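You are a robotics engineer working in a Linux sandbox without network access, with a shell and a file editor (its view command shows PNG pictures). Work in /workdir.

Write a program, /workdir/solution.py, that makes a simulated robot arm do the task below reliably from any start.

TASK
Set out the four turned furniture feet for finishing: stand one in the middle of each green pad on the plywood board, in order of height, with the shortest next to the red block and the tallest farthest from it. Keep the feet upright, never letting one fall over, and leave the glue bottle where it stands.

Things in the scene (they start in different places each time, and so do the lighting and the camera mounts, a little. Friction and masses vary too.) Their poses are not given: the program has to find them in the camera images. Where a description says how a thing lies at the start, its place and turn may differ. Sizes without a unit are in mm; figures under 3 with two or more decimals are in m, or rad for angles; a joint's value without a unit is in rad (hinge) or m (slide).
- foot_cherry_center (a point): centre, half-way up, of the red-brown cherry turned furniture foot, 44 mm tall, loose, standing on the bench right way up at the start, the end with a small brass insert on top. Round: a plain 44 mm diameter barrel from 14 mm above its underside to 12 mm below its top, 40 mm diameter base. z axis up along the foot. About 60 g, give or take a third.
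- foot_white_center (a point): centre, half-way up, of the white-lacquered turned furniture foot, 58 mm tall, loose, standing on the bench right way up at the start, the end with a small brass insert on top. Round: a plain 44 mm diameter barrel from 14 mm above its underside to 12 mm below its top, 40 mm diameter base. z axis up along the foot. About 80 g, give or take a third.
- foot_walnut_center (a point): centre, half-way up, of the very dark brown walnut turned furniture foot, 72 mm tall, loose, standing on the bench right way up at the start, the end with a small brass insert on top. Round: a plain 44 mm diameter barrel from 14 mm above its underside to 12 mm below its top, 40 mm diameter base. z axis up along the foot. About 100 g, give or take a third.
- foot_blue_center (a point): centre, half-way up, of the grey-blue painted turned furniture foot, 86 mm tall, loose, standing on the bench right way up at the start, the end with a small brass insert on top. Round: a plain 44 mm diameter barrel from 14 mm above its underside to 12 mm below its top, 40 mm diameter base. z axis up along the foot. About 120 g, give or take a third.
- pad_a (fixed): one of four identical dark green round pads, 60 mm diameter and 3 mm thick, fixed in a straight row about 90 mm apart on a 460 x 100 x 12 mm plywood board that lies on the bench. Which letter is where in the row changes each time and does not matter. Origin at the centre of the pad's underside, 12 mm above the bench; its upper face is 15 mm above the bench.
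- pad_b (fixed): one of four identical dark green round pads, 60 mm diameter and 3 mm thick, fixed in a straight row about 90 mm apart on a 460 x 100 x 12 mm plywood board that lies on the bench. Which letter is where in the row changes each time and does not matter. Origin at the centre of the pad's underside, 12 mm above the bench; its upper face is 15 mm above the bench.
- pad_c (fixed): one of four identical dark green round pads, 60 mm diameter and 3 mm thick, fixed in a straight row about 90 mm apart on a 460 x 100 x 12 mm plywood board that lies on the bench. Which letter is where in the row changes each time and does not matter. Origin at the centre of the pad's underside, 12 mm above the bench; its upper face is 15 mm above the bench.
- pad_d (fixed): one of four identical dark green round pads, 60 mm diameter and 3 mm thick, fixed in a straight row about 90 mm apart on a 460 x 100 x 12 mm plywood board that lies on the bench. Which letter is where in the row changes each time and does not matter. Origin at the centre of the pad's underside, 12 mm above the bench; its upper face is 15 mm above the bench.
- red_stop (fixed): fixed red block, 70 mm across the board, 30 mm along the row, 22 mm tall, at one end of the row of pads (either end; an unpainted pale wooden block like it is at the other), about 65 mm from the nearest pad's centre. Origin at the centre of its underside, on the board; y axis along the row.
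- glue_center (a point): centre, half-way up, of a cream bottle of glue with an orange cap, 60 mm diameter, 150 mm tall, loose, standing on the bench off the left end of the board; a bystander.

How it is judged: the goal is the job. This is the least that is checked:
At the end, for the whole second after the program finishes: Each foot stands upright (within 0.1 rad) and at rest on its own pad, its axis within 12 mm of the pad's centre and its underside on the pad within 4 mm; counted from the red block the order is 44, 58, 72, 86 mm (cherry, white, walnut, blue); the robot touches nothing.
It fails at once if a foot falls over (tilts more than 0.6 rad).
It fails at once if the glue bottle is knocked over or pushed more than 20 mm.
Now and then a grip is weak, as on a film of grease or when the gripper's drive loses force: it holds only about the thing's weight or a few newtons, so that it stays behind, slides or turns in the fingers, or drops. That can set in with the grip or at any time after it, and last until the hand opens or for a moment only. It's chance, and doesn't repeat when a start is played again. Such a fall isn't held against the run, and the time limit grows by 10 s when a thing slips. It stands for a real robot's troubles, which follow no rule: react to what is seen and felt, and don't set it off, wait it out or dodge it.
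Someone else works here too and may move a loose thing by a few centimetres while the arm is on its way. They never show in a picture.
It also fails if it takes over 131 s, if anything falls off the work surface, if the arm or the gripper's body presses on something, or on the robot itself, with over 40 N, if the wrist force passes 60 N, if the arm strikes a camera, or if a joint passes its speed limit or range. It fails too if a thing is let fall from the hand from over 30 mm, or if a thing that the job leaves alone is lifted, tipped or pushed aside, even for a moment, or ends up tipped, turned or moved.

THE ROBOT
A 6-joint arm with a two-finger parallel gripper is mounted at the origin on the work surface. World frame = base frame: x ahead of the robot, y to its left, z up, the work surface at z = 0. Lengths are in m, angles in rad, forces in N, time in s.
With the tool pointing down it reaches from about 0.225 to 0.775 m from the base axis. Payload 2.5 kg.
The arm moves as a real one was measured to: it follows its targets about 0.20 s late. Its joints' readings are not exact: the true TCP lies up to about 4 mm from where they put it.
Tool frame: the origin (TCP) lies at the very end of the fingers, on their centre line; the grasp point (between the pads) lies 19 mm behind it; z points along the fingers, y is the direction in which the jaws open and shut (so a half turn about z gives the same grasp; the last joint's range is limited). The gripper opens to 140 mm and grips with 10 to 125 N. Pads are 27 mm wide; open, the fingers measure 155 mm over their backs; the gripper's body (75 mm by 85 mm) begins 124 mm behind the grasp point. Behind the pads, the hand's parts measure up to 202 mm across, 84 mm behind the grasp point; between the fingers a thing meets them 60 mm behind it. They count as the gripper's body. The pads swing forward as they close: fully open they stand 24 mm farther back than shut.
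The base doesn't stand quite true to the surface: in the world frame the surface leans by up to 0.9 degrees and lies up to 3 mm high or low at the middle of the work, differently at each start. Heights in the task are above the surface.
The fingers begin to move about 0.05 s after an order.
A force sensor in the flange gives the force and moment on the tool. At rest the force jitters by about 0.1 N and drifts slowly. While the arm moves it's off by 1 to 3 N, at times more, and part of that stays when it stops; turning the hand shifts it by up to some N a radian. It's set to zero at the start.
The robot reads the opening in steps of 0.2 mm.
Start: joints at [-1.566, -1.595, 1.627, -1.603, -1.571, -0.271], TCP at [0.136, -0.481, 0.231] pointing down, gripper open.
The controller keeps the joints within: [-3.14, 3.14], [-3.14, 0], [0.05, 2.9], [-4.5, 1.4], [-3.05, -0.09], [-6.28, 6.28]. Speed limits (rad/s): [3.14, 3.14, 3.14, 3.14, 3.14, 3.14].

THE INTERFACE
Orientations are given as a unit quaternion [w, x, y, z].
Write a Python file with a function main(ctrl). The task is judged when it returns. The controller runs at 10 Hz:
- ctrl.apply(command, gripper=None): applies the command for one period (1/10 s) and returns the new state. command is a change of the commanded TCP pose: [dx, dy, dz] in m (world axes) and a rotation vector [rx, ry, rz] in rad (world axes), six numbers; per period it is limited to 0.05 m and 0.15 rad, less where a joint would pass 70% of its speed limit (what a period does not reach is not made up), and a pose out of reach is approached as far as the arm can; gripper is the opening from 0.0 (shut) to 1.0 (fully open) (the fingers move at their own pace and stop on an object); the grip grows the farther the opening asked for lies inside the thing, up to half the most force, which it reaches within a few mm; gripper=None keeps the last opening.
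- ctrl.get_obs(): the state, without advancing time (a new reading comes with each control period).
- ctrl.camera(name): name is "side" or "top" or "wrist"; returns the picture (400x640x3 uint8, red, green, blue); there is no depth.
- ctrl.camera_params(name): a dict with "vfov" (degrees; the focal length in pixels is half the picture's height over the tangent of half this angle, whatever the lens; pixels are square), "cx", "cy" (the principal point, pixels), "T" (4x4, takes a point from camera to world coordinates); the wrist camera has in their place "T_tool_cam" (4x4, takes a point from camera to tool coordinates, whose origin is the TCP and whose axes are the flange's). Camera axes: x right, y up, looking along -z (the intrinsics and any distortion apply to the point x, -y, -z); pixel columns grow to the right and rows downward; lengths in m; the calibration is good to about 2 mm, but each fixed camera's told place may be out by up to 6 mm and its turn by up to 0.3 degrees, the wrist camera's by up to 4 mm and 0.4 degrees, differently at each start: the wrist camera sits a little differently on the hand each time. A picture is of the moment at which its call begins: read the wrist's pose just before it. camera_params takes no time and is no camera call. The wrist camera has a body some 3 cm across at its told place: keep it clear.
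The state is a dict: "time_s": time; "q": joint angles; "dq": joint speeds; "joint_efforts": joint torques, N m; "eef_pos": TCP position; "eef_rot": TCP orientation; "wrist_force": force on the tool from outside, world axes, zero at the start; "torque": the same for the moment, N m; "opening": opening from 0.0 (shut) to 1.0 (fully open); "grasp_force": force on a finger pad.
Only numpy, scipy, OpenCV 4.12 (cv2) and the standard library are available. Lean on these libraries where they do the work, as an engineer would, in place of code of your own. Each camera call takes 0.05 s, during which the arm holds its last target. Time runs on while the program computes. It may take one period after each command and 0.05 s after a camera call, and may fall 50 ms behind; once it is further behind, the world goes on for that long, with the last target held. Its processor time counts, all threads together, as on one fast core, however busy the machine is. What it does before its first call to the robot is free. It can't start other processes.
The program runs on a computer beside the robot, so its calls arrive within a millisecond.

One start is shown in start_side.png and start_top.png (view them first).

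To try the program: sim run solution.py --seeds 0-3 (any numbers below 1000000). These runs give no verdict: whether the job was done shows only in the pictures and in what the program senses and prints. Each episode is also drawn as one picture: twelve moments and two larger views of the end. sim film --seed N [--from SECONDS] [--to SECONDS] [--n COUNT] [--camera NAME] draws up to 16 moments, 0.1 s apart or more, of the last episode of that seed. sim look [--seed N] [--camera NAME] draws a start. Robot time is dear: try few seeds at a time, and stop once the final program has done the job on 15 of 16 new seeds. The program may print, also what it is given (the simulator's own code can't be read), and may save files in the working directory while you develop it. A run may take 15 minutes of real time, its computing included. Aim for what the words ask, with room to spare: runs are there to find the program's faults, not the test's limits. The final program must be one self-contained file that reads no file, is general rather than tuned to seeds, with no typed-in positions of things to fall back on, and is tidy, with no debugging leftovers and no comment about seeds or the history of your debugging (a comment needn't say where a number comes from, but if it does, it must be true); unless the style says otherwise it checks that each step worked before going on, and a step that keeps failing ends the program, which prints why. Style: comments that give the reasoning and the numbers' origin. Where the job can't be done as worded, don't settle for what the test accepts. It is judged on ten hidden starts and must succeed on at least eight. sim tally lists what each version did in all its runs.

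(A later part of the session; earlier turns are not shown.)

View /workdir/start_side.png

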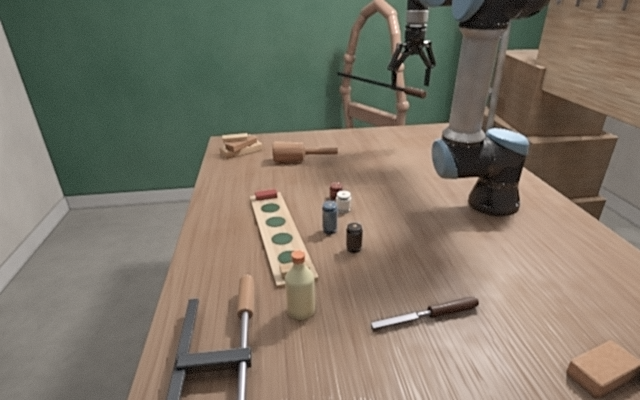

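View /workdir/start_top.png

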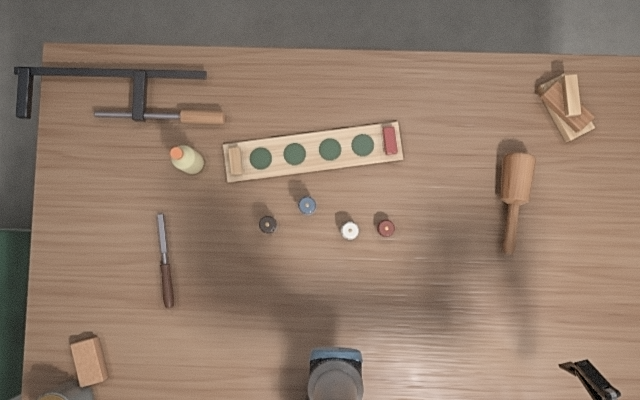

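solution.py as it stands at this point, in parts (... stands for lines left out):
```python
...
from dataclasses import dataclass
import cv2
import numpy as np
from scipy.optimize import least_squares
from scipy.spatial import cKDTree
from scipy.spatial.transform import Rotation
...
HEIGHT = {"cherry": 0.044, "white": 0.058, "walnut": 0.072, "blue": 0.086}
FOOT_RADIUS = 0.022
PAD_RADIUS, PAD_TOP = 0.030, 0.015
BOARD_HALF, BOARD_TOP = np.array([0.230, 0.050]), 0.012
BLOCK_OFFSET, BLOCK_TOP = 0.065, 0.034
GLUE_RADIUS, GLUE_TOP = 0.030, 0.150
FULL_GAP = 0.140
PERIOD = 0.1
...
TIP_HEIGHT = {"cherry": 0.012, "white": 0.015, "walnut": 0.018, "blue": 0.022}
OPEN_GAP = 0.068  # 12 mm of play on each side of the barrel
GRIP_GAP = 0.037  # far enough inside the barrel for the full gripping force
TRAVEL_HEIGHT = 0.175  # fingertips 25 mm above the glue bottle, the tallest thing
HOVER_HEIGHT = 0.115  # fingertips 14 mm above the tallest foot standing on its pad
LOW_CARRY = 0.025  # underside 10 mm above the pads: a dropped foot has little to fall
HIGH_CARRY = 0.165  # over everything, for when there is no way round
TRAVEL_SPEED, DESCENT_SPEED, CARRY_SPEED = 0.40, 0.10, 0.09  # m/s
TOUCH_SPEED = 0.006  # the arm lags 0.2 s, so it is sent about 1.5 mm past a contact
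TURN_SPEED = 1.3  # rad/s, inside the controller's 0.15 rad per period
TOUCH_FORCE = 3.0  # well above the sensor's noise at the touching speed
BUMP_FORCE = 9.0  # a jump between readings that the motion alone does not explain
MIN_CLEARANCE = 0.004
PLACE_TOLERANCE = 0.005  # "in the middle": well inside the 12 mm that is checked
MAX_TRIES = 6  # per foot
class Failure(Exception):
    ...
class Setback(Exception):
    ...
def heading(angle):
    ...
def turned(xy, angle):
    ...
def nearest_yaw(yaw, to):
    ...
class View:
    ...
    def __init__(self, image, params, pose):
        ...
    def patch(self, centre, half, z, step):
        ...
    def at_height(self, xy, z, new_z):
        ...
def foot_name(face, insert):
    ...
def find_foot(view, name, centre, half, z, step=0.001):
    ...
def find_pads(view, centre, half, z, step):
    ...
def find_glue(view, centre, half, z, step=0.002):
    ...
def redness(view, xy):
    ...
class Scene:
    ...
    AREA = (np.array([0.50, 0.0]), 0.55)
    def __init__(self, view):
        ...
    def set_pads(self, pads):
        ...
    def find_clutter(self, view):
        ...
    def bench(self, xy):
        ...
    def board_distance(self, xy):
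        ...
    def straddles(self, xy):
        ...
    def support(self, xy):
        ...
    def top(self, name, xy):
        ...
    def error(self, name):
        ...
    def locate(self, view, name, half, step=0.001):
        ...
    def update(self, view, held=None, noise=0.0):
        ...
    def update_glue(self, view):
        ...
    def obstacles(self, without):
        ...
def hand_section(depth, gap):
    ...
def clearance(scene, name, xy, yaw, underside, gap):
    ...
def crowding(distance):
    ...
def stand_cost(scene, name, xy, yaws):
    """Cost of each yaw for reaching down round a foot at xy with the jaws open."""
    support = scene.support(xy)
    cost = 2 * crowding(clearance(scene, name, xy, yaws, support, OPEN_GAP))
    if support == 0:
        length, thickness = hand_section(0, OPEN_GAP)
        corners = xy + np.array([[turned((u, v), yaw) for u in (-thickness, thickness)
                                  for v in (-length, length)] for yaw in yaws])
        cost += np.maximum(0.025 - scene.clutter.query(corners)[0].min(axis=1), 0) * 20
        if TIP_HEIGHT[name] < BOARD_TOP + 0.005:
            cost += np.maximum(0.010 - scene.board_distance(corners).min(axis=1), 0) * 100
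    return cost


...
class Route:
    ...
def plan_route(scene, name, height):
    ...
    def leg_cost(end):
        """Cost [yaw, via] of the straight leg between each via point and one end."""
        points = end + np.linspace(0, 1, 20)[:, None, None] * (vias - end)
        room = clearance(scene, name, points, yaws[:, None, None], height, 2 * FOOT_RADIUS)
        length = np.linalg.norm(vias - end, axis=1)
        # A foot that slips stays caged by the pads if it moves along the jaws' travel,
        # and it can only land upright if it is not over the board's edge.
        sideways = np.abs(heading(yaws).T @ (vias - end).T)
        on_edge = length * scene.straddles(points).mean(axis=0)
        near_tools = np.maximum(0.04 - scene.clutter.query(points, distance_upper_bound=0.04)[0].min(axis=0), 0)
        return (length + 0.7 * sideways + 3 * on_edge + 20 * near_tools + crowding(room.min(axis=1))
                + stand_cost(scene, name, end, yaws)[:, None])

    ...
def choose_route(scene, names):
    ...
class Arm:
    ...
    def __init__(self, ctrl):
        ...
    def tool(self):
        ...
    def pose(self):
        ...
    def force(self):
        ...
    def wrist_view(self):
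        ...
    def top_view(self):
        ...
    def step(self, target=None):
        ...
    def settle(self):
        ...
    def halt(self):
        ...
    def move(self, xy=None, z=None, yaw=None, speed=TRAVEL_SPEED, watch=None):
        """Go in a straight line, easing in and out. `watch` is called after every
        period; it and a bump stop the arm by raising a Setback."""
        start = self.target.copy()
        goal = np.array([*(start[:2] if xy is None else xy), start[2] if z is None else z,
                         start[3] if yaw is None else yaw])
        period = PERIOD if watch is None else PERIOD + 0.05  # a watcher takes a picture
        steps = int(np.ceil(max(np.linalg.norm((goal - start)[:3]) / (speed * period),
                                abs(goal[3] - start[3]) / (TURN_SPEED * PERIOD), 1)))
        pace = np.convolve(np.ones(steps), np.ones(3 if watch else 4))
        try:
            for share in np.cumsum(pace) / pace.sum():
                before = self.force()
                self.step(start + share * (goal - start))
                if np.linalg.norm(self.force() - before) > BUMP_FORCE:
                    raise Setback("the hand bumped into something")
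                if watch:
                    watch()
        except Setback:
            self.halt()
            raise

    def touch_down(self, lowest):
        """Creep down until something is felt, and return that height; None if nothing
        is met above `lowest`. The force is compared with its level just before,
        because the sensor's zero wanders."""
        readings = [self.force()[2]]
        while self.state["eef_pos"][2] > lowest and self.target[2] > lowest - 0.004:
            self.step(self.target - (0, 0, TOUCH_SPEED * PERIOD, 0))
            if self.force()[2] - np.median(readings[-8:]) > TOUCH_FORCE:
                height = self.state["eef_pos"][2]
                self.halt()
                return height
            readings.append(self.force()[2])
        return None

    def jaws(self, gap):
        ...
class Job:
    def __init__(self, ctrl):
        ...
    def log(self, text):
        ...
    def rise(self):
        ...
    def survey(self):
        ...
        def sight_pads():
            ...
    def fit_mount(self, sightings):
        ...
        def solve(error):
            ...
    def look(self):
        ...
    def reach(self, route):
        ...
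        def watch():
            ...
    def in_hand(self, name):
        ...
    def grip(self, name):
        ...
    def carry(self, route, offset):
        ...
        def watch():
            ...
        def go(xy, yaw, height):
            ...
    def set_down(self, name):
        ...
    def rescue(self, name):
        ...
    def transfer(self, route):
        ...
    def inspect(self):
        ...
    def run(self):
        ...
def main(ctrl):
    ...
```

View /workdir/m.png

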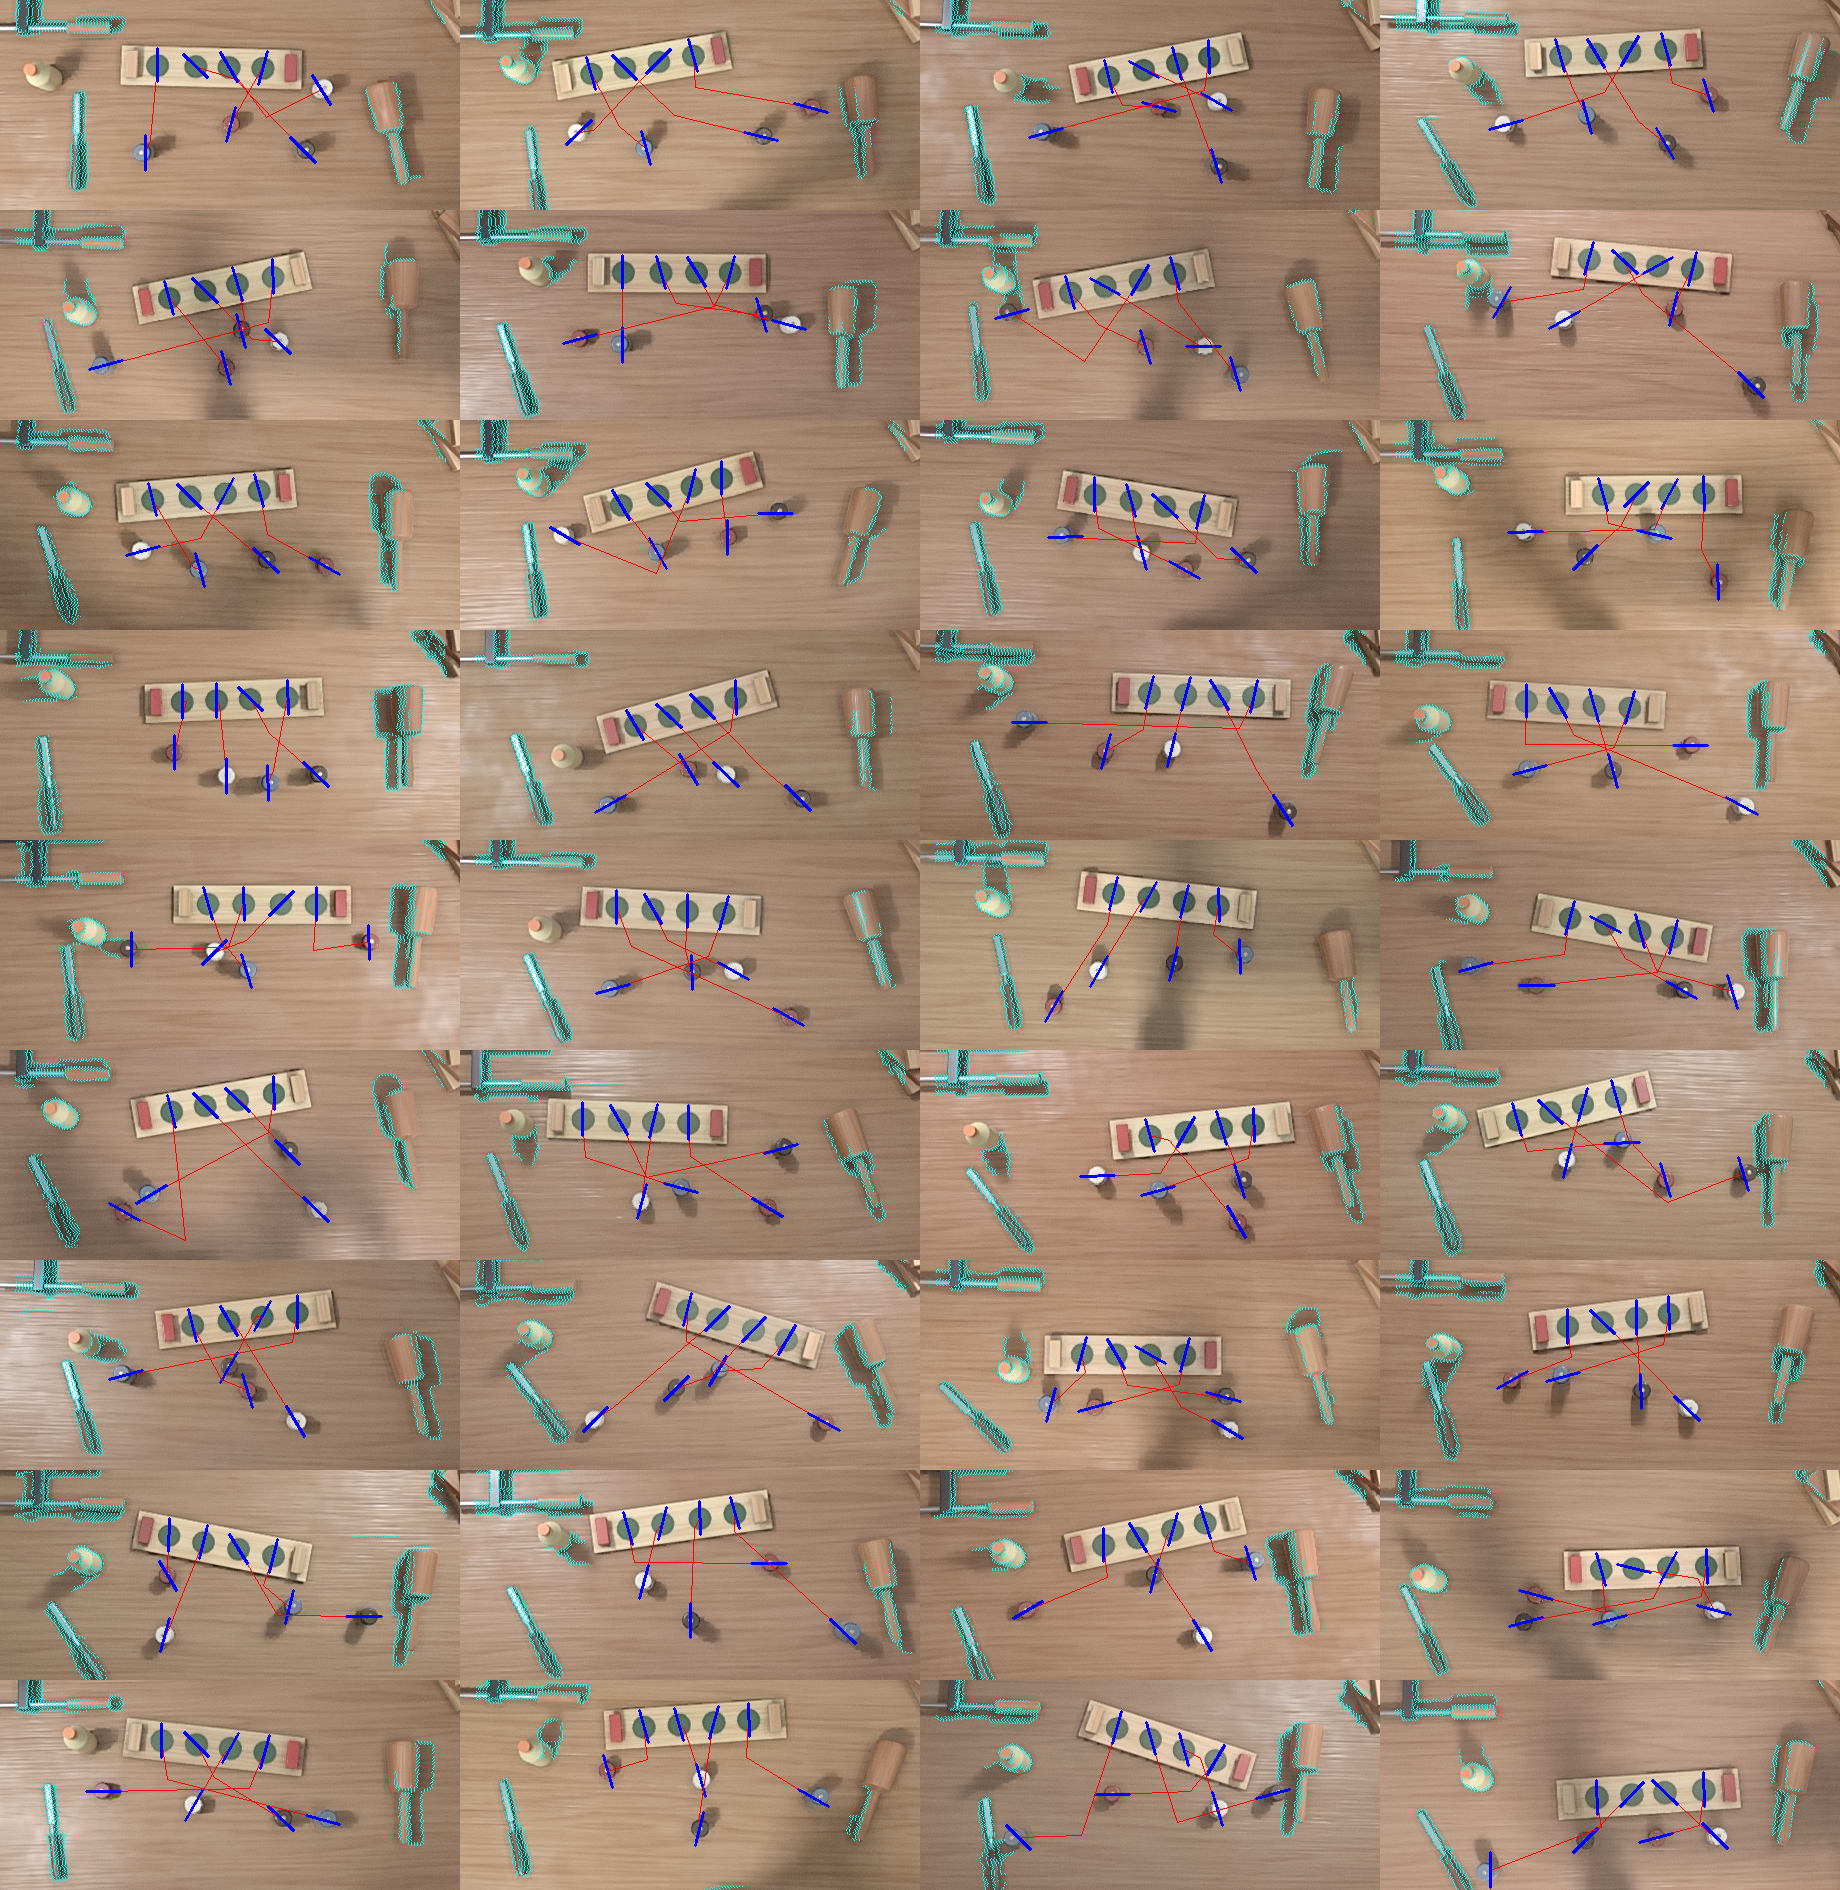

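```bash
cd /workdir; cat solution.py rec.txt > dev.py; time sim run dev.py --seeds 0
```

```text
seed 0: ran (13.42 s, 0.07 s of it while the program computed)
  peaks (forces smoothed over 0.04 s; joint_speed as a share of its limit): {'wrist_N': 12.92, 'joint_speed': 0.4}
  printed:
    Stopped: the hand bumped into something
    rec 53738
seed 0 drawn, picture: /workdir/pics/film_2_0.png
1 run

real	0m30.499s
user	0m0.045s
sys	0m0.030s
```

```bash
cd /workdir; cat > lg.py <<'E'
import pickle,sys,numpy as np
np.set_printoptions(precision=1,suppress=True,linewidth=200)
P,L,I=pickle.load(open(f'd/{sys.argv[1]}.pkl','rb'))
for c,g,o in L:
    if float(sys.argv[2])<=o['time_s']<=float(sys.argv[3]): print(f"{o['time_s']:.2f}",np.array(c[:3])*1e3,f'{c[5]:.2f}',o['eef_pos']*1e3,o['wrist_force'],f"{g*140:.0f} {o['opening']*140:.1f} {o['grasp_force']:.1f}")
E
python3 lg.py 53738 8 14
```

```text
8.03 [0. 0. 0.] 0.00 [652.8 -81.4 175. ] [-9.7 -4.6 -0.2] 0 0.0 0.0
8.12 [0. 0. 0.] 0.00 [652.8 -82.3 175. ] [-9.8 -4.2 -0. ] 0 0.0 0.0
8.22 [0. 0. 0.] 0.00 [652.7 -82.7 175. ] [-9.7 -4.4  0.2] 0 0.0 0.0
8.32 [0. 0. 0.] 0.00 [652.7 -82.8 175. ] [-9.7 -4.7  0.1] 0 0.0 0.0
8.47 [0. 0. 0.] 0.00 [652.7 -82.9 175. ] [-9.7 -4.3  0.2] 0 0.0 0.0
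8.57 [ 0. -0.  0.] 0.00 [652.7 -82.8 175. ] [-9.8 -4.4  0. ] 0 0.0 0.0
8.68 [0. 0. 0.] 0.00 [652.7 -82.8 175. ] [-9.8 -4.3 -0. ] 0 0.0 0.0
8.78 [0. 0. 0.] 0.00 [652.7 -82.8 175. ] [-9.4 -4.4 -0. ] 0 0.0 0.0
8.88 [ 0.   0.  -4.6] 0.00 [652.8 -82.9 174.9] [-9.8 -4.5  0.1] 0 0.0 0.0
8.97 [ 0.   0.  -9.3] 0.00 [652.8 -82.9 172.5] [-9.7 -5.1  0.8] 0 0.0 0.0
9.07 [  0.    0.  -13.9] 0.00 [652.9 -83.  166.7] [-9.8 -4.9  1. ] 0 0.0 0.0
9.18 [  0.    0.  -18.5] 0.00 [653.  -82.9 156.5] [-9.7 -4.6  1. ] 0 0.0 0.0
9.28 [  0.    0.  -18.5] 0.00 [653.1 -83.  142.1] [-9.6 -4.4  0.9] 0 0.0 0.0
9.38 [  0.    0.  -18.5] 0.00 [653.2 -83.  125.2] [-9.7 -4.6  0.5] 0 0.0 0.0
9.47 [  0.    0.  -18.5] 0.00 [653.2 -83.  107.2] [-9.4 -4.9  0.5] 0 0.0 0.0
9.57 [  0.    0.  -18.5] 0.00 [653.2 -83.1  88.9] [-9.4 -4.5 -0. ] 0 0.0 0.0
9.68 [  0.    0.  -13.9] 0.00 [653.2 -83.   70.7] [-9.3 -5.1  0.4] 0 0.0 0.0
9.78 [ 0.   0.  -9.3] 0.00 [652.9 -83.   54.5] [-9.7 -4.5 -0.4] 0 0.0 0.0
9.88 [ 0.   0.  -4.6] 0.00 [652.9 -82.9  42. ] [-9.9 -4.4 -0.4] 0 0.0 0.0
9.97 [0. 0. 0.] 0.00 [652.7 -82.8  33.6] [-10.3  -4.5  -0.6] 0 0.0 0.0
10.07 [0. 0. 0.] 0.00 [652.7 -82.8  29.5] [-9.9 -4.2 -0.2] 0 0.0 0.0
10.18 [0. 0. 0.] 0.00 [652.7 -82.8  28. ] [-9.4 -4.3  0.1] 0 0.0 0.0
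10.28 [0. 0. 0.] 0.00 [652.7 -82.8  27.3] [-9.5 -4.7  0.2] 0 0.0 0.0
10.43 [ 0.   0.  -0.6] 0.00 [652.7 -82.9  27. ] [-9.3 -4.6  0.3] 0 0.0 0.0
10.53 [ 0.   0.  -0.6] 0.00 [652.7 -82.9  26.7] [-9.6 -4.5  0.2] 0 0.0 0.0
10.62 [ 0.   0.  -0.6] 0.00 [652.7 -82.9  26.3] [-9.6 -4.5  0.4] 0 0.0 0.0
10.72 [ 0.   0.  -0.6] 0.00 [652.7 -82.9  25.7] [-9.7 -4.7  0.2] 0 0.0 0.0
10.82 [ 0.   0.  -0.6] 0.00 [652.7 -82.9  25.1] [-9.7 -4.7  0.3] 0 0.0 0.0
10.93 [ 0.   0.  -0.6] 0.00 [652.7 -82.9  24.5] [-9.8 -4.5  0. ] 0 0.0 0.0
11.03 [ 0.   0.  -0.6] 0.00 [652.7 -82.8  23.9] [-9.7 -4.4  0.2] 0 0.0 0.0
11.12 [ 0.   0.  -0.6] 0.00 [652.7 -82.9  23.3] [-9.8 -4.7 -0. ] 0 0.0 0.0
11.22 [ 0.   0.  -0.6] 0.00 [652.7 -82.9  22.7] [-9.7 -4.5  0.1] 0 0.0 0.0
11.32 [ 0.   0.  -0.6] 0.00 [652.7 -82.8  22.1] [-10.1  -4.6  -0.1] 0 0.0 0.0
11.43 [ 0.   0.  -0.6] 0.00 [652.7 -82.8  21.5] [-9.7 -4.7 -0.2] 0 0.0 0.0
11.53 [ 0.   0.  -0.6] 0.00 [652.7 -82.8  20.9] [-9.8 -4.6 -0.1] 0 0.0 0.0
11.62 [ 0.   0.  -0.6] 0.00 [652.7 -82.9  20.3] [-9.9 -4.5  0.4] 0 0.0 0.0
11.72 [ 0.   0.  -0.6] 0.00 [652.7 -82.9  19.7] [-9.7 -4.5  0.3] 0 0.0 0.0
11.82 [ 0.   0.  -0.6] 0.00 [652.8 -82.9  19.4] [-13.3  -3.5   8.5] 0 0.0 4.1
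11.93 [ 0.1 -0.   1.4] 0.00 [652.8 -82.9  19.4] [-15.9  -3.1  12.2] 0 0.0 6.0
12.03 [0.  0.  3.4] 0.00 [652.7 -82.9  19.5] [-11.1  -4.4   1.2] 0 0.0 0.7
12.12 [-0.   0.  -3.2] 0.00 [652.8 -82.9  20.6] [-9.4 -4.7  0.3] 0 0.0 0.0
```

```bash
cd /workdir; python3 - <<'E'
s=open('solution.py').read()
s=s.replace("""                self.halt()
                return height""","""                self.step(self.target + (0, 0, height - self.target[2] + 0.0003, 0))  # ease the pressure
                self.step()
                return height""")
s=s.replace("""        period = PERIOD if watch""","""        if np.abs(goal - start).max() < 0.0005:
            return
        period = PERIOD if watch""")
s=s.replace("""        near_tools = np.maximum(0.04 - scene.clutter.query(points, distance_upper_bound=0.04)[0].min(axis=0), 0)
        return (length + 0.7 * sideways + 3 * on_edge + 20 * near_tools""","""        to_tools = scene.clutter.query(points, distance_upper_bound=0.04)[0]
        near_tools = length * np.maximum(1 - to_tools / 0.04, 0).mean(axis=0)
        return (length + 0.7 * sideways + 3 * on_edge + 30 * near_tools""")
s=s.replace("min(axis=1), 0) * 20","min(axis=1), 0) * 40")
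open('solution.py','w').write(s)
E
cat solution.py rec.txt > dev.py; time sim run dev.py --seeds 0
```

```text
seed 0: ran (86.6 s, 0.3 s of it while the program computed)
  peaks (forces smoothed over 0.04 s; joint_speed as a share of its limit): {'wrist_N': 12.57, 'joint_speed': 0.5}
  printed:
      17.2 s  surveyed: 15 sightings agree to 0.2 mm, bench at +5.6 mm
      23.2 s  cherry: gripped [-0.178 -0.027] 4.77 Route(name='cherry', start=array([ 0.507, -0.001]), pick_yaw=np.float64(1.3089969389957472), via=array([ 0.507, -0.001]), place_yaw=np.float64(1.3089969389957472), height=0.025, cost=np.float64(0.3266410964768948))
      28.4 s  cherry: touched +1.3 mm from the expected height
      30.7 s  cherry: 0.3 mm from the middle of its pad
      36.0 s  blue: gripped [-0.403 -0.091] 4.93 Route(name='blue', start=array([0.437, 0.213]), pick_yaw=np.float64(1.5707963267948966), via=array([0.467, 0.2  ]), place_yaw=np.float64(1.5707963267948966), height=0.025, cost=np.float64(0.37605656252333525))
      36.8 s  blue: it slipped in the fingers
      38.2 s  blue: touched +5.8 mm from the expected height
      39.0 s  blue: it slipped in the fingers; trying again
      40.5 s  blue: 223.6 mm from the middle of its pad
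      44.0 s  blue: gripped [-0.473 -0.072] 4.95 Route(name='blue', start=array([0.437, 0.213]), pick_yaw=np.float64(1.5707963267948966), via=array([0.467, 0.2  ]), place_yaw=np.float64(1.5707963267948966), height=0.025, cost=np.float64(0.376831966373849))
      50.2 s  blue: touched +1.2 mm from the expected height
      52.5 s  blue: 0.3 mm from the middle of its pad
      58.0 s  walnut: gripped [ 0.305 -0.13 ] 5.05 Route(name='walnut', start=array([ 0.443, -0.181]), pick_yaw=np.float64(2.356194490192345), via=array([0.623, 0.009]), place_yaw=np.float64(2.356194490192345), height=0.025, cost=np.float64(0.5312597020740952))
      65.6 s  walnut: touched +1.0 mm from the expected height
      67.8 s  walnut: 0.6 mm from the middle of its pad
      72.8 s  white: gripped [ 0.092 -0.018] 4.66 Route(name='white', start=array([ 0.595, -0.231]), pick_yaw=np.float64(2.0943951023931953), via=array([ 0.525, -0.091]), place_yaw=np.float64(2.0943951023931953), height=0.025, cost=np.float64(0.6123972782836947))
      80.1 s  white: touched +0.3 mm from the expected height
      82.3 s  white: 0.2 mm from the middle of its pad
      85.0 s  done: cherry 0.7 mm, white 0.4 mm, walnut 0.2 mm, blue 1.6 mm
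    rec 53738
seed 0 drawn, picture: /workdir/pics/film_3_0.png
1 run

real	3m39.623s
user	0m0.049s
sys	0m0.009s
```

View /workdir/pics/film_3_0.png

```bash
cd /workdir; python3 lg.py 53738 34.5 39.5; python3 lg.py 53738 43.5 51
cat > fr.py <<'E'
import pickle,sys,numpy as np,cv2
P,L,I=pickle.load(open(f'd/{sys.argv[1]}.pkl','rb'))
F=[(o,cv2.imdecode(j,1)) for n,o,j in I if n=='wrist' and float(sys.argv[2])<=o['time_s']<=float(sys.argv[3])]
F=F[::max(1,-(-len(F)//20))]
ims=[cv2.putText(f[80:400,170:500].copy(),f"{o['time_s']:.2f}",(5,20),0,0.7,(0,255,255),2) for o,f in F]
while len(ims)%5: ims.append(ims[0]*0)
cv2.imwrite('m.png',np.vstack([np.hstack(ims[i:i+5]) for i in range(0,len(ims),5)]))
E
python3 fr.py 53738 34.6 44.5
```

View /workdir/m.png

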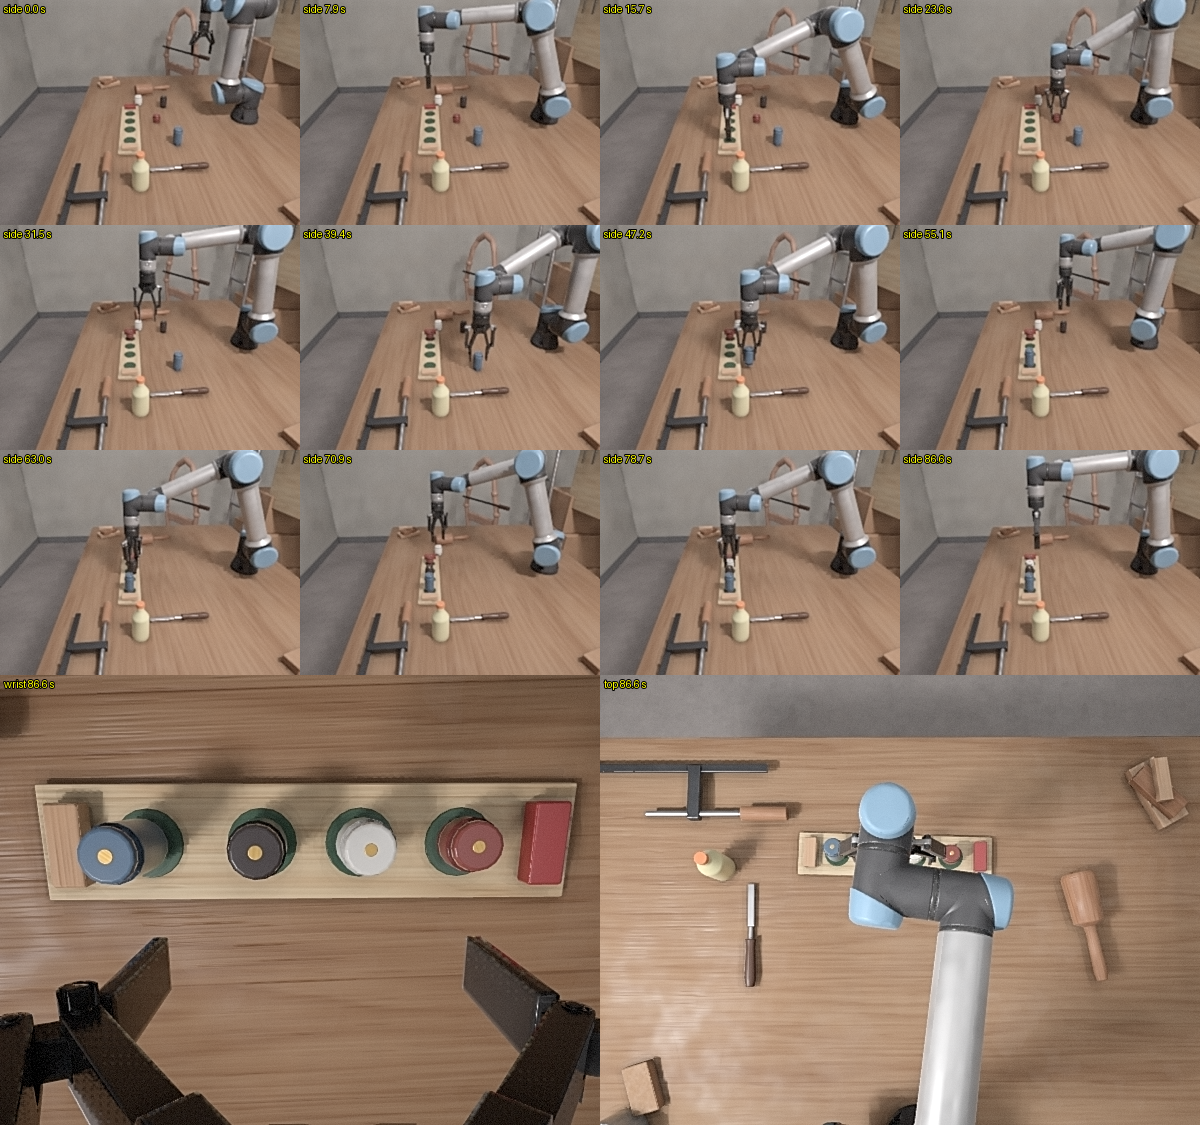

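```text
34.55 [-0.  -0.  -8.9] 0.00 [437.1 212.7  48.1] [ -6.2 -16.7   0.6] 68 68.1 0.0
34.70 [-0.  -0.  -4.4] 0.00 [437.  212.7  37.9] [ -5.9 -16.9   0.1] 68 68.1 0.0
34.85 [0. 0. 0.] 0.00 [437.  212.6  31.7] [ -5.7 -16.6  -0.3] 68 68.1 0.0
34.95 [0. 0. 0.] 0.00 [436.9 212.7  30. ] [ -5.6 -17.   -0.1] 68 68.1 0.0
35.05 [0. 0. 0.] 0.00 [437.  212.7  29.4] [ -5.7 -16.8  -0.1] 68 68.1 0.0
35.15 [0. 0. 0.] 0.00 [436.9 212.7  29.1] [ -5.6 -16.8  -0.1] 68 68.1 0.0
35.30 [0. 0. 0.] 0.00 [437.  212.7  29.1] [ -5.8 -16.7  -0.1] 63 63.1 0.0
35.40 [0. 0. 0.] 0.00 [437.  212.6  29.1] [ -5.7 -16.9  -0.1] 58 57.9 0.0
35.50 [0. 0. 0.] 0.00 [437.  212.7  29. ] [ -5.7 -16.9   0.1] 52 52.7 0.0
35.60 [0. 0. 0.] 0.00 [437.  212.7  29. ] [ -5.8 -16.8   0.1] 47 47.6 0.0
35.70 [0. 0. 0.] 0.00 [437.2 212.7  29.2] [ -6.5 -16.8   2.2] 42 43.2 25.8
35.80 [0. 0. 0.] 0.00 [437.3 212.7  29.4] [ -6.3 -16.9   3.9] 37 42.2 61.6
35.90 [0. 0. 0.] 0.00 [437.3 212.7  29.3] [ -6.5 -17.    4.5] 37 42.2 61.6
36.00 [0. 0. 0.] 0.00 [437.3 212.7  29.3] [ -6.5 -16.9   4.5] 37 42.2 61.6
36.15 [0.  0.  2.1] 0.00 [437.2 212.7  29.4] [ -5.8 -16.8   0.5] 37 42.2 61.5
36.30 [0.  0.  4.2] 0.00 [436.9 212.7  30.5] [ -5.8 -16.7  -1.4] 37 42.2 61.5
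36.45 [0.  0.  6.2] 0.00 [436.9 212.6  33.9] [ -6.  -17.   -1.3] 37 43.8 7.6
36.60 [0.  0.  6.3] 0.00 [436.9 212.7  39.1] [ -5.7 -16.5  -1.4] 37 42.0 62.8
36.75 [-0.   0.  -8.6] 0.00 [437.1 212.7  44.4] [ -6.  -17.   -0.4] 37 42.0 62.8
36.85 [0. 0. 0.] 0.00 [437.  212.7  42.8] [ -5.9 -16.9  -0.7] 37 42.0 62.8
36.95 [0. 0. 0.] 0.00 [436.9 212.7  40.6] [ -5.3 -16.5  -0.8] 37 42.0 62.8
37.05 [0. 0. 0.] 0.00 [436.8 212.6  39.7] [ -5.6 -16.9  -1. ] 37 42.0 62.8
37.15 [0. 0. 0.] 0.00 [436.9 212.6  39.3] [ -5.8 -17.   -0.7] 37 42.0 62.8
37.25 [ 0.   0.  -0.6] 0.00 [436.9 212.7  39.2] [ -5.6 -17.   -0.9] 37 42.0 62.8
37.35 [ 0.   0.  -0.6] 0.00 [436.9 212.6  38.8] [ -5.9 -16.9  -0.8] 37 42.0 62.8
37.45 [ 0.   0.  -0.6] 0.00 [436.9 212.6  38.3] [ -5.6 -16.9  -0.9] 37 42.0 62.8
37.55 [ 0.   0.  -0.6] 0.00 [436.9 212.7  37.8] [ -5.5 -17.2  -0.8] 37 42.0 62.8
37.65 [ 0.   0.  -0.6] 0.00 [436.9 212.6  37.2] [ -5.8 -17.1  -0.4] 37 42.0 62.8
37.75 [ 0.   0.  -0.6] 0.00 [436.9 212.6  36.6] [ -5.6 -17.3  -0.6] 37 42.0 62.8
37.85 [ 0.   0.  -0.6] 0.00 [436.8 212.7  36. ] [ -5.9 -17.1  -0.5] 37 42.0 62.8
37.95 [ 0.   0.  -0.6] 0.00 [436.9 212.6  35.4] [ -5.6 -16.8  -0.4] 37 42.0 62.8
38.05 [ 0.   0.  -0.6] 0.00 [436.9 212.6  34.8] [ -7.3 -17.2   3.7] 37 42.0 63.4
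38.15 [0.  0.  1.4] 0.00 [437.2 212.7  34.7] [ -7.5 -17.4   7.5] 37 42.0 63.7
38.25 [0. 0. 0.] 0.00 [437.1 212.7  34.8] [ -5.6 -17.1   0.3] 37 42.0 63.5
38.35 [0. 0. 0.] 0.00 [436.9 212.6  34.9] [ -5.5 -16.9  -0.8] 42 42.6 44.1
38.45 [0. 0. 0.] 0.00 [436.9 212.7  35. ] [ -5.6 -16.8   0. ] 47 47.2 0.0
38.55 [0. 0. 0.] 0.00 [437.  212.7  35.1] [ -5.5 -16.8   0.1] 52 52.1 0.0
38.65 [0. 0. 0.] 0.00 [437.  212.7  35.2] [ -5.5 -16.8  -0.1] 58 57.3 0.0
38.75 [0. 0. 0.] 0.00 [436.9 212.7  35.1] [ -5.5 -16.8  -0.1] 63 62.5 0.0
38.85 [0. 0. 0.] 0.00 [436.9 212.7  35.1] [ -5.5 -17.   -0.2] 68 67.7 0.0
38.95 [0. 0. 0.] 0.00 [437.  212.7  35.2] [ -5.5 -16.9   0. ] 68 68.1 0.0
39.05 [0. 0. 0.] 0.00 [436.9 212.7  35.1] [ -5.4 -16.9   0.2] 68 68.1 0.0
39.15 [0.  0.  6.1] 0.00 [436.9 212.6  35.5] [ -5.7 -16.6  -0.6] 68 68.1 0.0
39.25 [ 0.   0.  12.2] 0.00 [436.8 212.6  38.5] [ -6.2 -16.7  -0.9] 68 68.1 0.0
39.35 [ 0.   0.  18.4] 0.00 [436.9 212.6  46.2] [ -6.2 -16.4  -1.1] 68 68.1 0.0
39.45 [ 0.   0.  24.5] 0.00 [437.  212.7  59.6] [ -6.6 -17.   -0.7] 68 68.1 0.0
43.50 [0. 0. 0.] 0.00 [436.5 212.8  29.1] [ -5.6 -16.9   0.2] 52 52.7 0.0
43.60 [0. 0. 0.] 0.00 [436.5 212.8  29. ] [ -6.  -16.9   0.3] 47 47.6 0.0
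43.70 [0. 0. 0.] 0.00 [436.6 212.8  29.2] [ -6.5 -16.6   2.3] 42 43.2 25.8
43.80 [0. 0. 0.] 0.00 [436.7 212.9  29.3] [ -6.5 -16.7   4. ] 37 42.2 61.6
43.90 [0. 0. 0.] 0.00 [436.8 212.9  29.3] [ -6.4 -16.8   4.3] 37 42.2 61.6
44.00 [0. 0. 0.] 0.00 [436.8 212.9  29.3] [ -6.2 -16.8   4.2] 37 42.2 61.6
44.15 [0.  0.  2.1] 0.00 [436.7 212.9  29.4] [ -5.3 -16.7   0.3] 37 42.2 61.5
44.30 [0.  0.  4.2] 0.00 [436.4 212.8  30.5] [ -5.9 -16.8  -1.4] 37 42.2 61.5
44.45 [0.  0.  6.2] 0.00 [436.4 212.8  33.8] [ -6.  -16.3  -1.8] 37 42.2 61.5
44.60 [0.  0.  6.2] 0.00 [436.4 212.8  39.1] [ -5.7 -17.1  -1.2] 37 42.2 61.5
44.75 [0.  0.  4.2] 0.00 [436.5 212.8  45.1] [ -6.2 -16.7  -1.8] 37 42.2 61.5
44.90 [0.  0.  2.1] 0.00 [436.5 212.8  49.8] [ -5.7 -16.6  -0.8] 37 42.2 61.5
45.05 [ 3.3 -1.3 -0. ] 0.00 [436.6 212.7  52.7] [ -5.8 -17.1  -1. ] 37 42.2 61.5
45.20 [ 6.7 -2.7 -0. ] 0.00 [438.9 211.9  53.7] [ -6.2 -17.   -1.1] 37 42.2 61.5
45.35 [10. -4. -0.] 0.00 [444.3 209.7  53.9] [ -6.5 -16.8  -0.9] 37 42.2 61.6
45.50 [ 6.7 -2.7 -0. ] 0.00 [452.5 206.4  53.9] [ -6.3 -17.2  -1. ] 37 42.2 61.6
45.65 [ 3.3 -1.3 -0. ] 0.00 [459.9 203.5  54. ] [ -5.9 -16.5  -1.3] 37 42.2 61.6
45.80 [ 4.3 -0.3 -0. ] 0.00 [464.6 201.6  53.9] [ -6.2 -17.1  -0.7] 37 42.2 61.6
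45.95 [ 8.5 -0.7 -0. ] 0.00 [469.1 200.8  53.9] [ -6.4 -17.   -1.3] 37 42.2 61.6
46.10 [12.8 -1.  -0. ] 0.00 [476.4 200.1  53.9] [ -7.1 -17.   -0.9] 37 42.2 61.6
46.25 [12.8 -1.  -0. ] 0.00 [487.3 199.3  53.9] [ -6.2 -16.7  -1.1] 37 42.2 61.6
46.40 [12.8 -1.  -0. ] 0.00 [499.6 198.2  53.9] [ -6.3 -16.3  -1.3] 37 42.2 61.6
46.55 [12.8 -1.  -0. ] 0.00 [512.3 197.3  54. ] [ -5.9 -16.6  -0.8] 37 42.2 61.6
46.70 [12.8 -1.  -0. ] 0.00 [525.1 196.3  53.9] [ -6.6 -16.3  -1.1] 37 42.2 61.6
46.85 [12.8 -1.  -0. ] 0.00 [537.9 195.3  53.9] [ -6.1 -16.5  -1.1] 37 42.2 61.6
47.00 [12.8 -1.  -0. ] 0.00 [550.7 194.3  53.9] [ -6.4 -16.5  -1.1] 37 42.2 61.6
47.15 [12.8 -1.  -0. ] 0.00 [563.5 193.3  53.9] [ -6.5 -16.8  -0.7] 37 42.2 61.6
47.30 [12.8 -1.  -0. ] 0.00 [576.2 192.3  53.9] [ -6.2 -16.7  -0.8] 37 42.2 61.6
47.45 [12.8 -1.  -0. ] 0.00 [589.  191.3  53.8] [ -6.2 -16.8  -0.9] 37 42.2 61.6
47.60 [12.8 -1.  -0. ] 0.00 [601.8 190.3  53.9] [ -6.2 -17.   -1.2] 37 42.2 61.6
47.75 [12.8 -1.  -0. ] 0.00 [614.6 189.3  53.8] [ -6.3 -16.2  -1.4] 37 42.2 61.6
47.90 [12.8 -1.  -0. ] 0.00 [627.4 188.3  53.8] [ -5.6 -16.4  -1.4] 37 42.2 61.6
48.05 [ 8.5 -0.7 -0. ] 0.00 [640.  187.3  53.8] [ -5.7 -16.6  -1.1] 37 42.2 61.6
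48.20 [ 4.3 -0.3 -0. ] 0.00 [649.8 186.5  53.8] [ -5.5 -16.8  -0.9] 37 42.2 61.6
48.35 [ 0.  0. -1.] 0.00 [655.7 186.   53.7] [ -5.7 -16.8  -0.8] 37 42.2 61.6
48.50 [ 0.  0. -1.] 0.00 [657.7 185.9  53. ] [ -5.9 -17.   -0.7] 37 42.2 61.6
48.65 [ 0.  0. -1.] 0.00 [658.2 185.8  52.1] [ -5.8 -16.9  -0.7] 37 42.2 61.6
48.80 [0. 0. 0.] 0.00 [658.3 185.8  51.2] [ -5.8 -16.6  -0.8] 37 42.2 61.6
48.95 [ 0.   0.  -0.6] 0.00 [658.3 185.8  50.8] [ -5.4 -16.6  -0.7] 37 42.2 61.6
49.05 [ 0.   0.  -0.6] 0.00 [658.3 185.8  50.5] [ -5.7 -16.7  -0.8] 37 42.2 61.6
49.15 [ 0.   0.  -0.6] 0.00 [658.3 185.8  49.9] [ -5.9 -16.8  -0.4] 37 42.2 61.6
49.25 [ 0.   0.  -0.6] 0.00 [658.3 185.8  49.4] [ -6.  -16.7  -0.6] 37 42.2 61.6
49.35 [ 0.   0.  -0.6] 0.00 [658.3 185.8  48.9] [ -5.9 -16.4  -0.7] 37 42.2 61.6
49.45 [ 0.   0.  -0.6] 0.00 [658.3 185.8  48.3] [ -5.8 -16.7  -0.4] 37 42.2 61.6
49.55 [ 0.   0.  -0.6] 0.00 [658.3 185.8  47.7] [ -5.7 -16.8  -0.9] 37 42.2 61.6
49.65 [ 0.   0.  -0.6] 0.00 [658.3 185.9  47.1] [ -5.8 -16.5  -0.9] 37 42.2 61.6
49.75 [ 0.   0.  -0.6] 0.00 [658.3 185.8  46.5] [ -5.7 -17.1  -0.4] 37 42.2 61.6
49.85 [ 0.   0.  -0.6] 0.00 [658.3 185.8  45.9] [ -5.6 -16.9  -0.7] 37 42.2 61.6
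49.95 [ 0.   0.  -0.6] 0.00 [658.3 185.8  45.3] [ -5.8 -16.7  -0.5] 37 42.2 61.6
50.05 [ 0.   0.  -0.6] 0.00 [658.5 185.8  45. ] [ -6.7 -16.7   5.5] 37 42.2 61.5
50.15 [0.  0.  1.7] 0.00 [658.8 185.9  45. ] [ -7.3 -17.1   7.6] 37 42.2 61.7
50.25 [0. 0. 0.] 0.00 [658.6 185.9  45.1] [ -5.  -17.    1.6] 37 42.2 61.7
50.35 [0. 0. 0.] 0.00 [658.4 185.9  45.1] [ -5.5 -16.8  -0. ] 42 42.6 48.9
50.45 [0. 0. 0.] 0.00 [658.3 185.8  45.2] [ -5.3 -16.8   0.1] 47 47.2 0.0
50.55 [0. 0. 0.] 0.00 [658.4 185.8  45.3] [ -5.7 -16.5   0.1] 52 52.1 0.0
50.65 [0. 0. 0.] 0.00 [658.4 185.9  45.4] [ -5.5 -16.6   0.1] 58 57.3 0.0
50.75 [0. 0. 0.] 0.00 [658.4 185.8  45.3] [ -5.5 -16.7   0.1] 63 62.5 0.0
50.85 [0. 0. 0.] 0.00 [658.4 185.8  45.4] [ -5.6 -16.9   0.2] 68 67.7 0.0
50.95 [0. 0. 0.] 0.00 [658.4 185.8  45.4] [ -5.6 -16.8   0.1] 68 68.1 0.0
```

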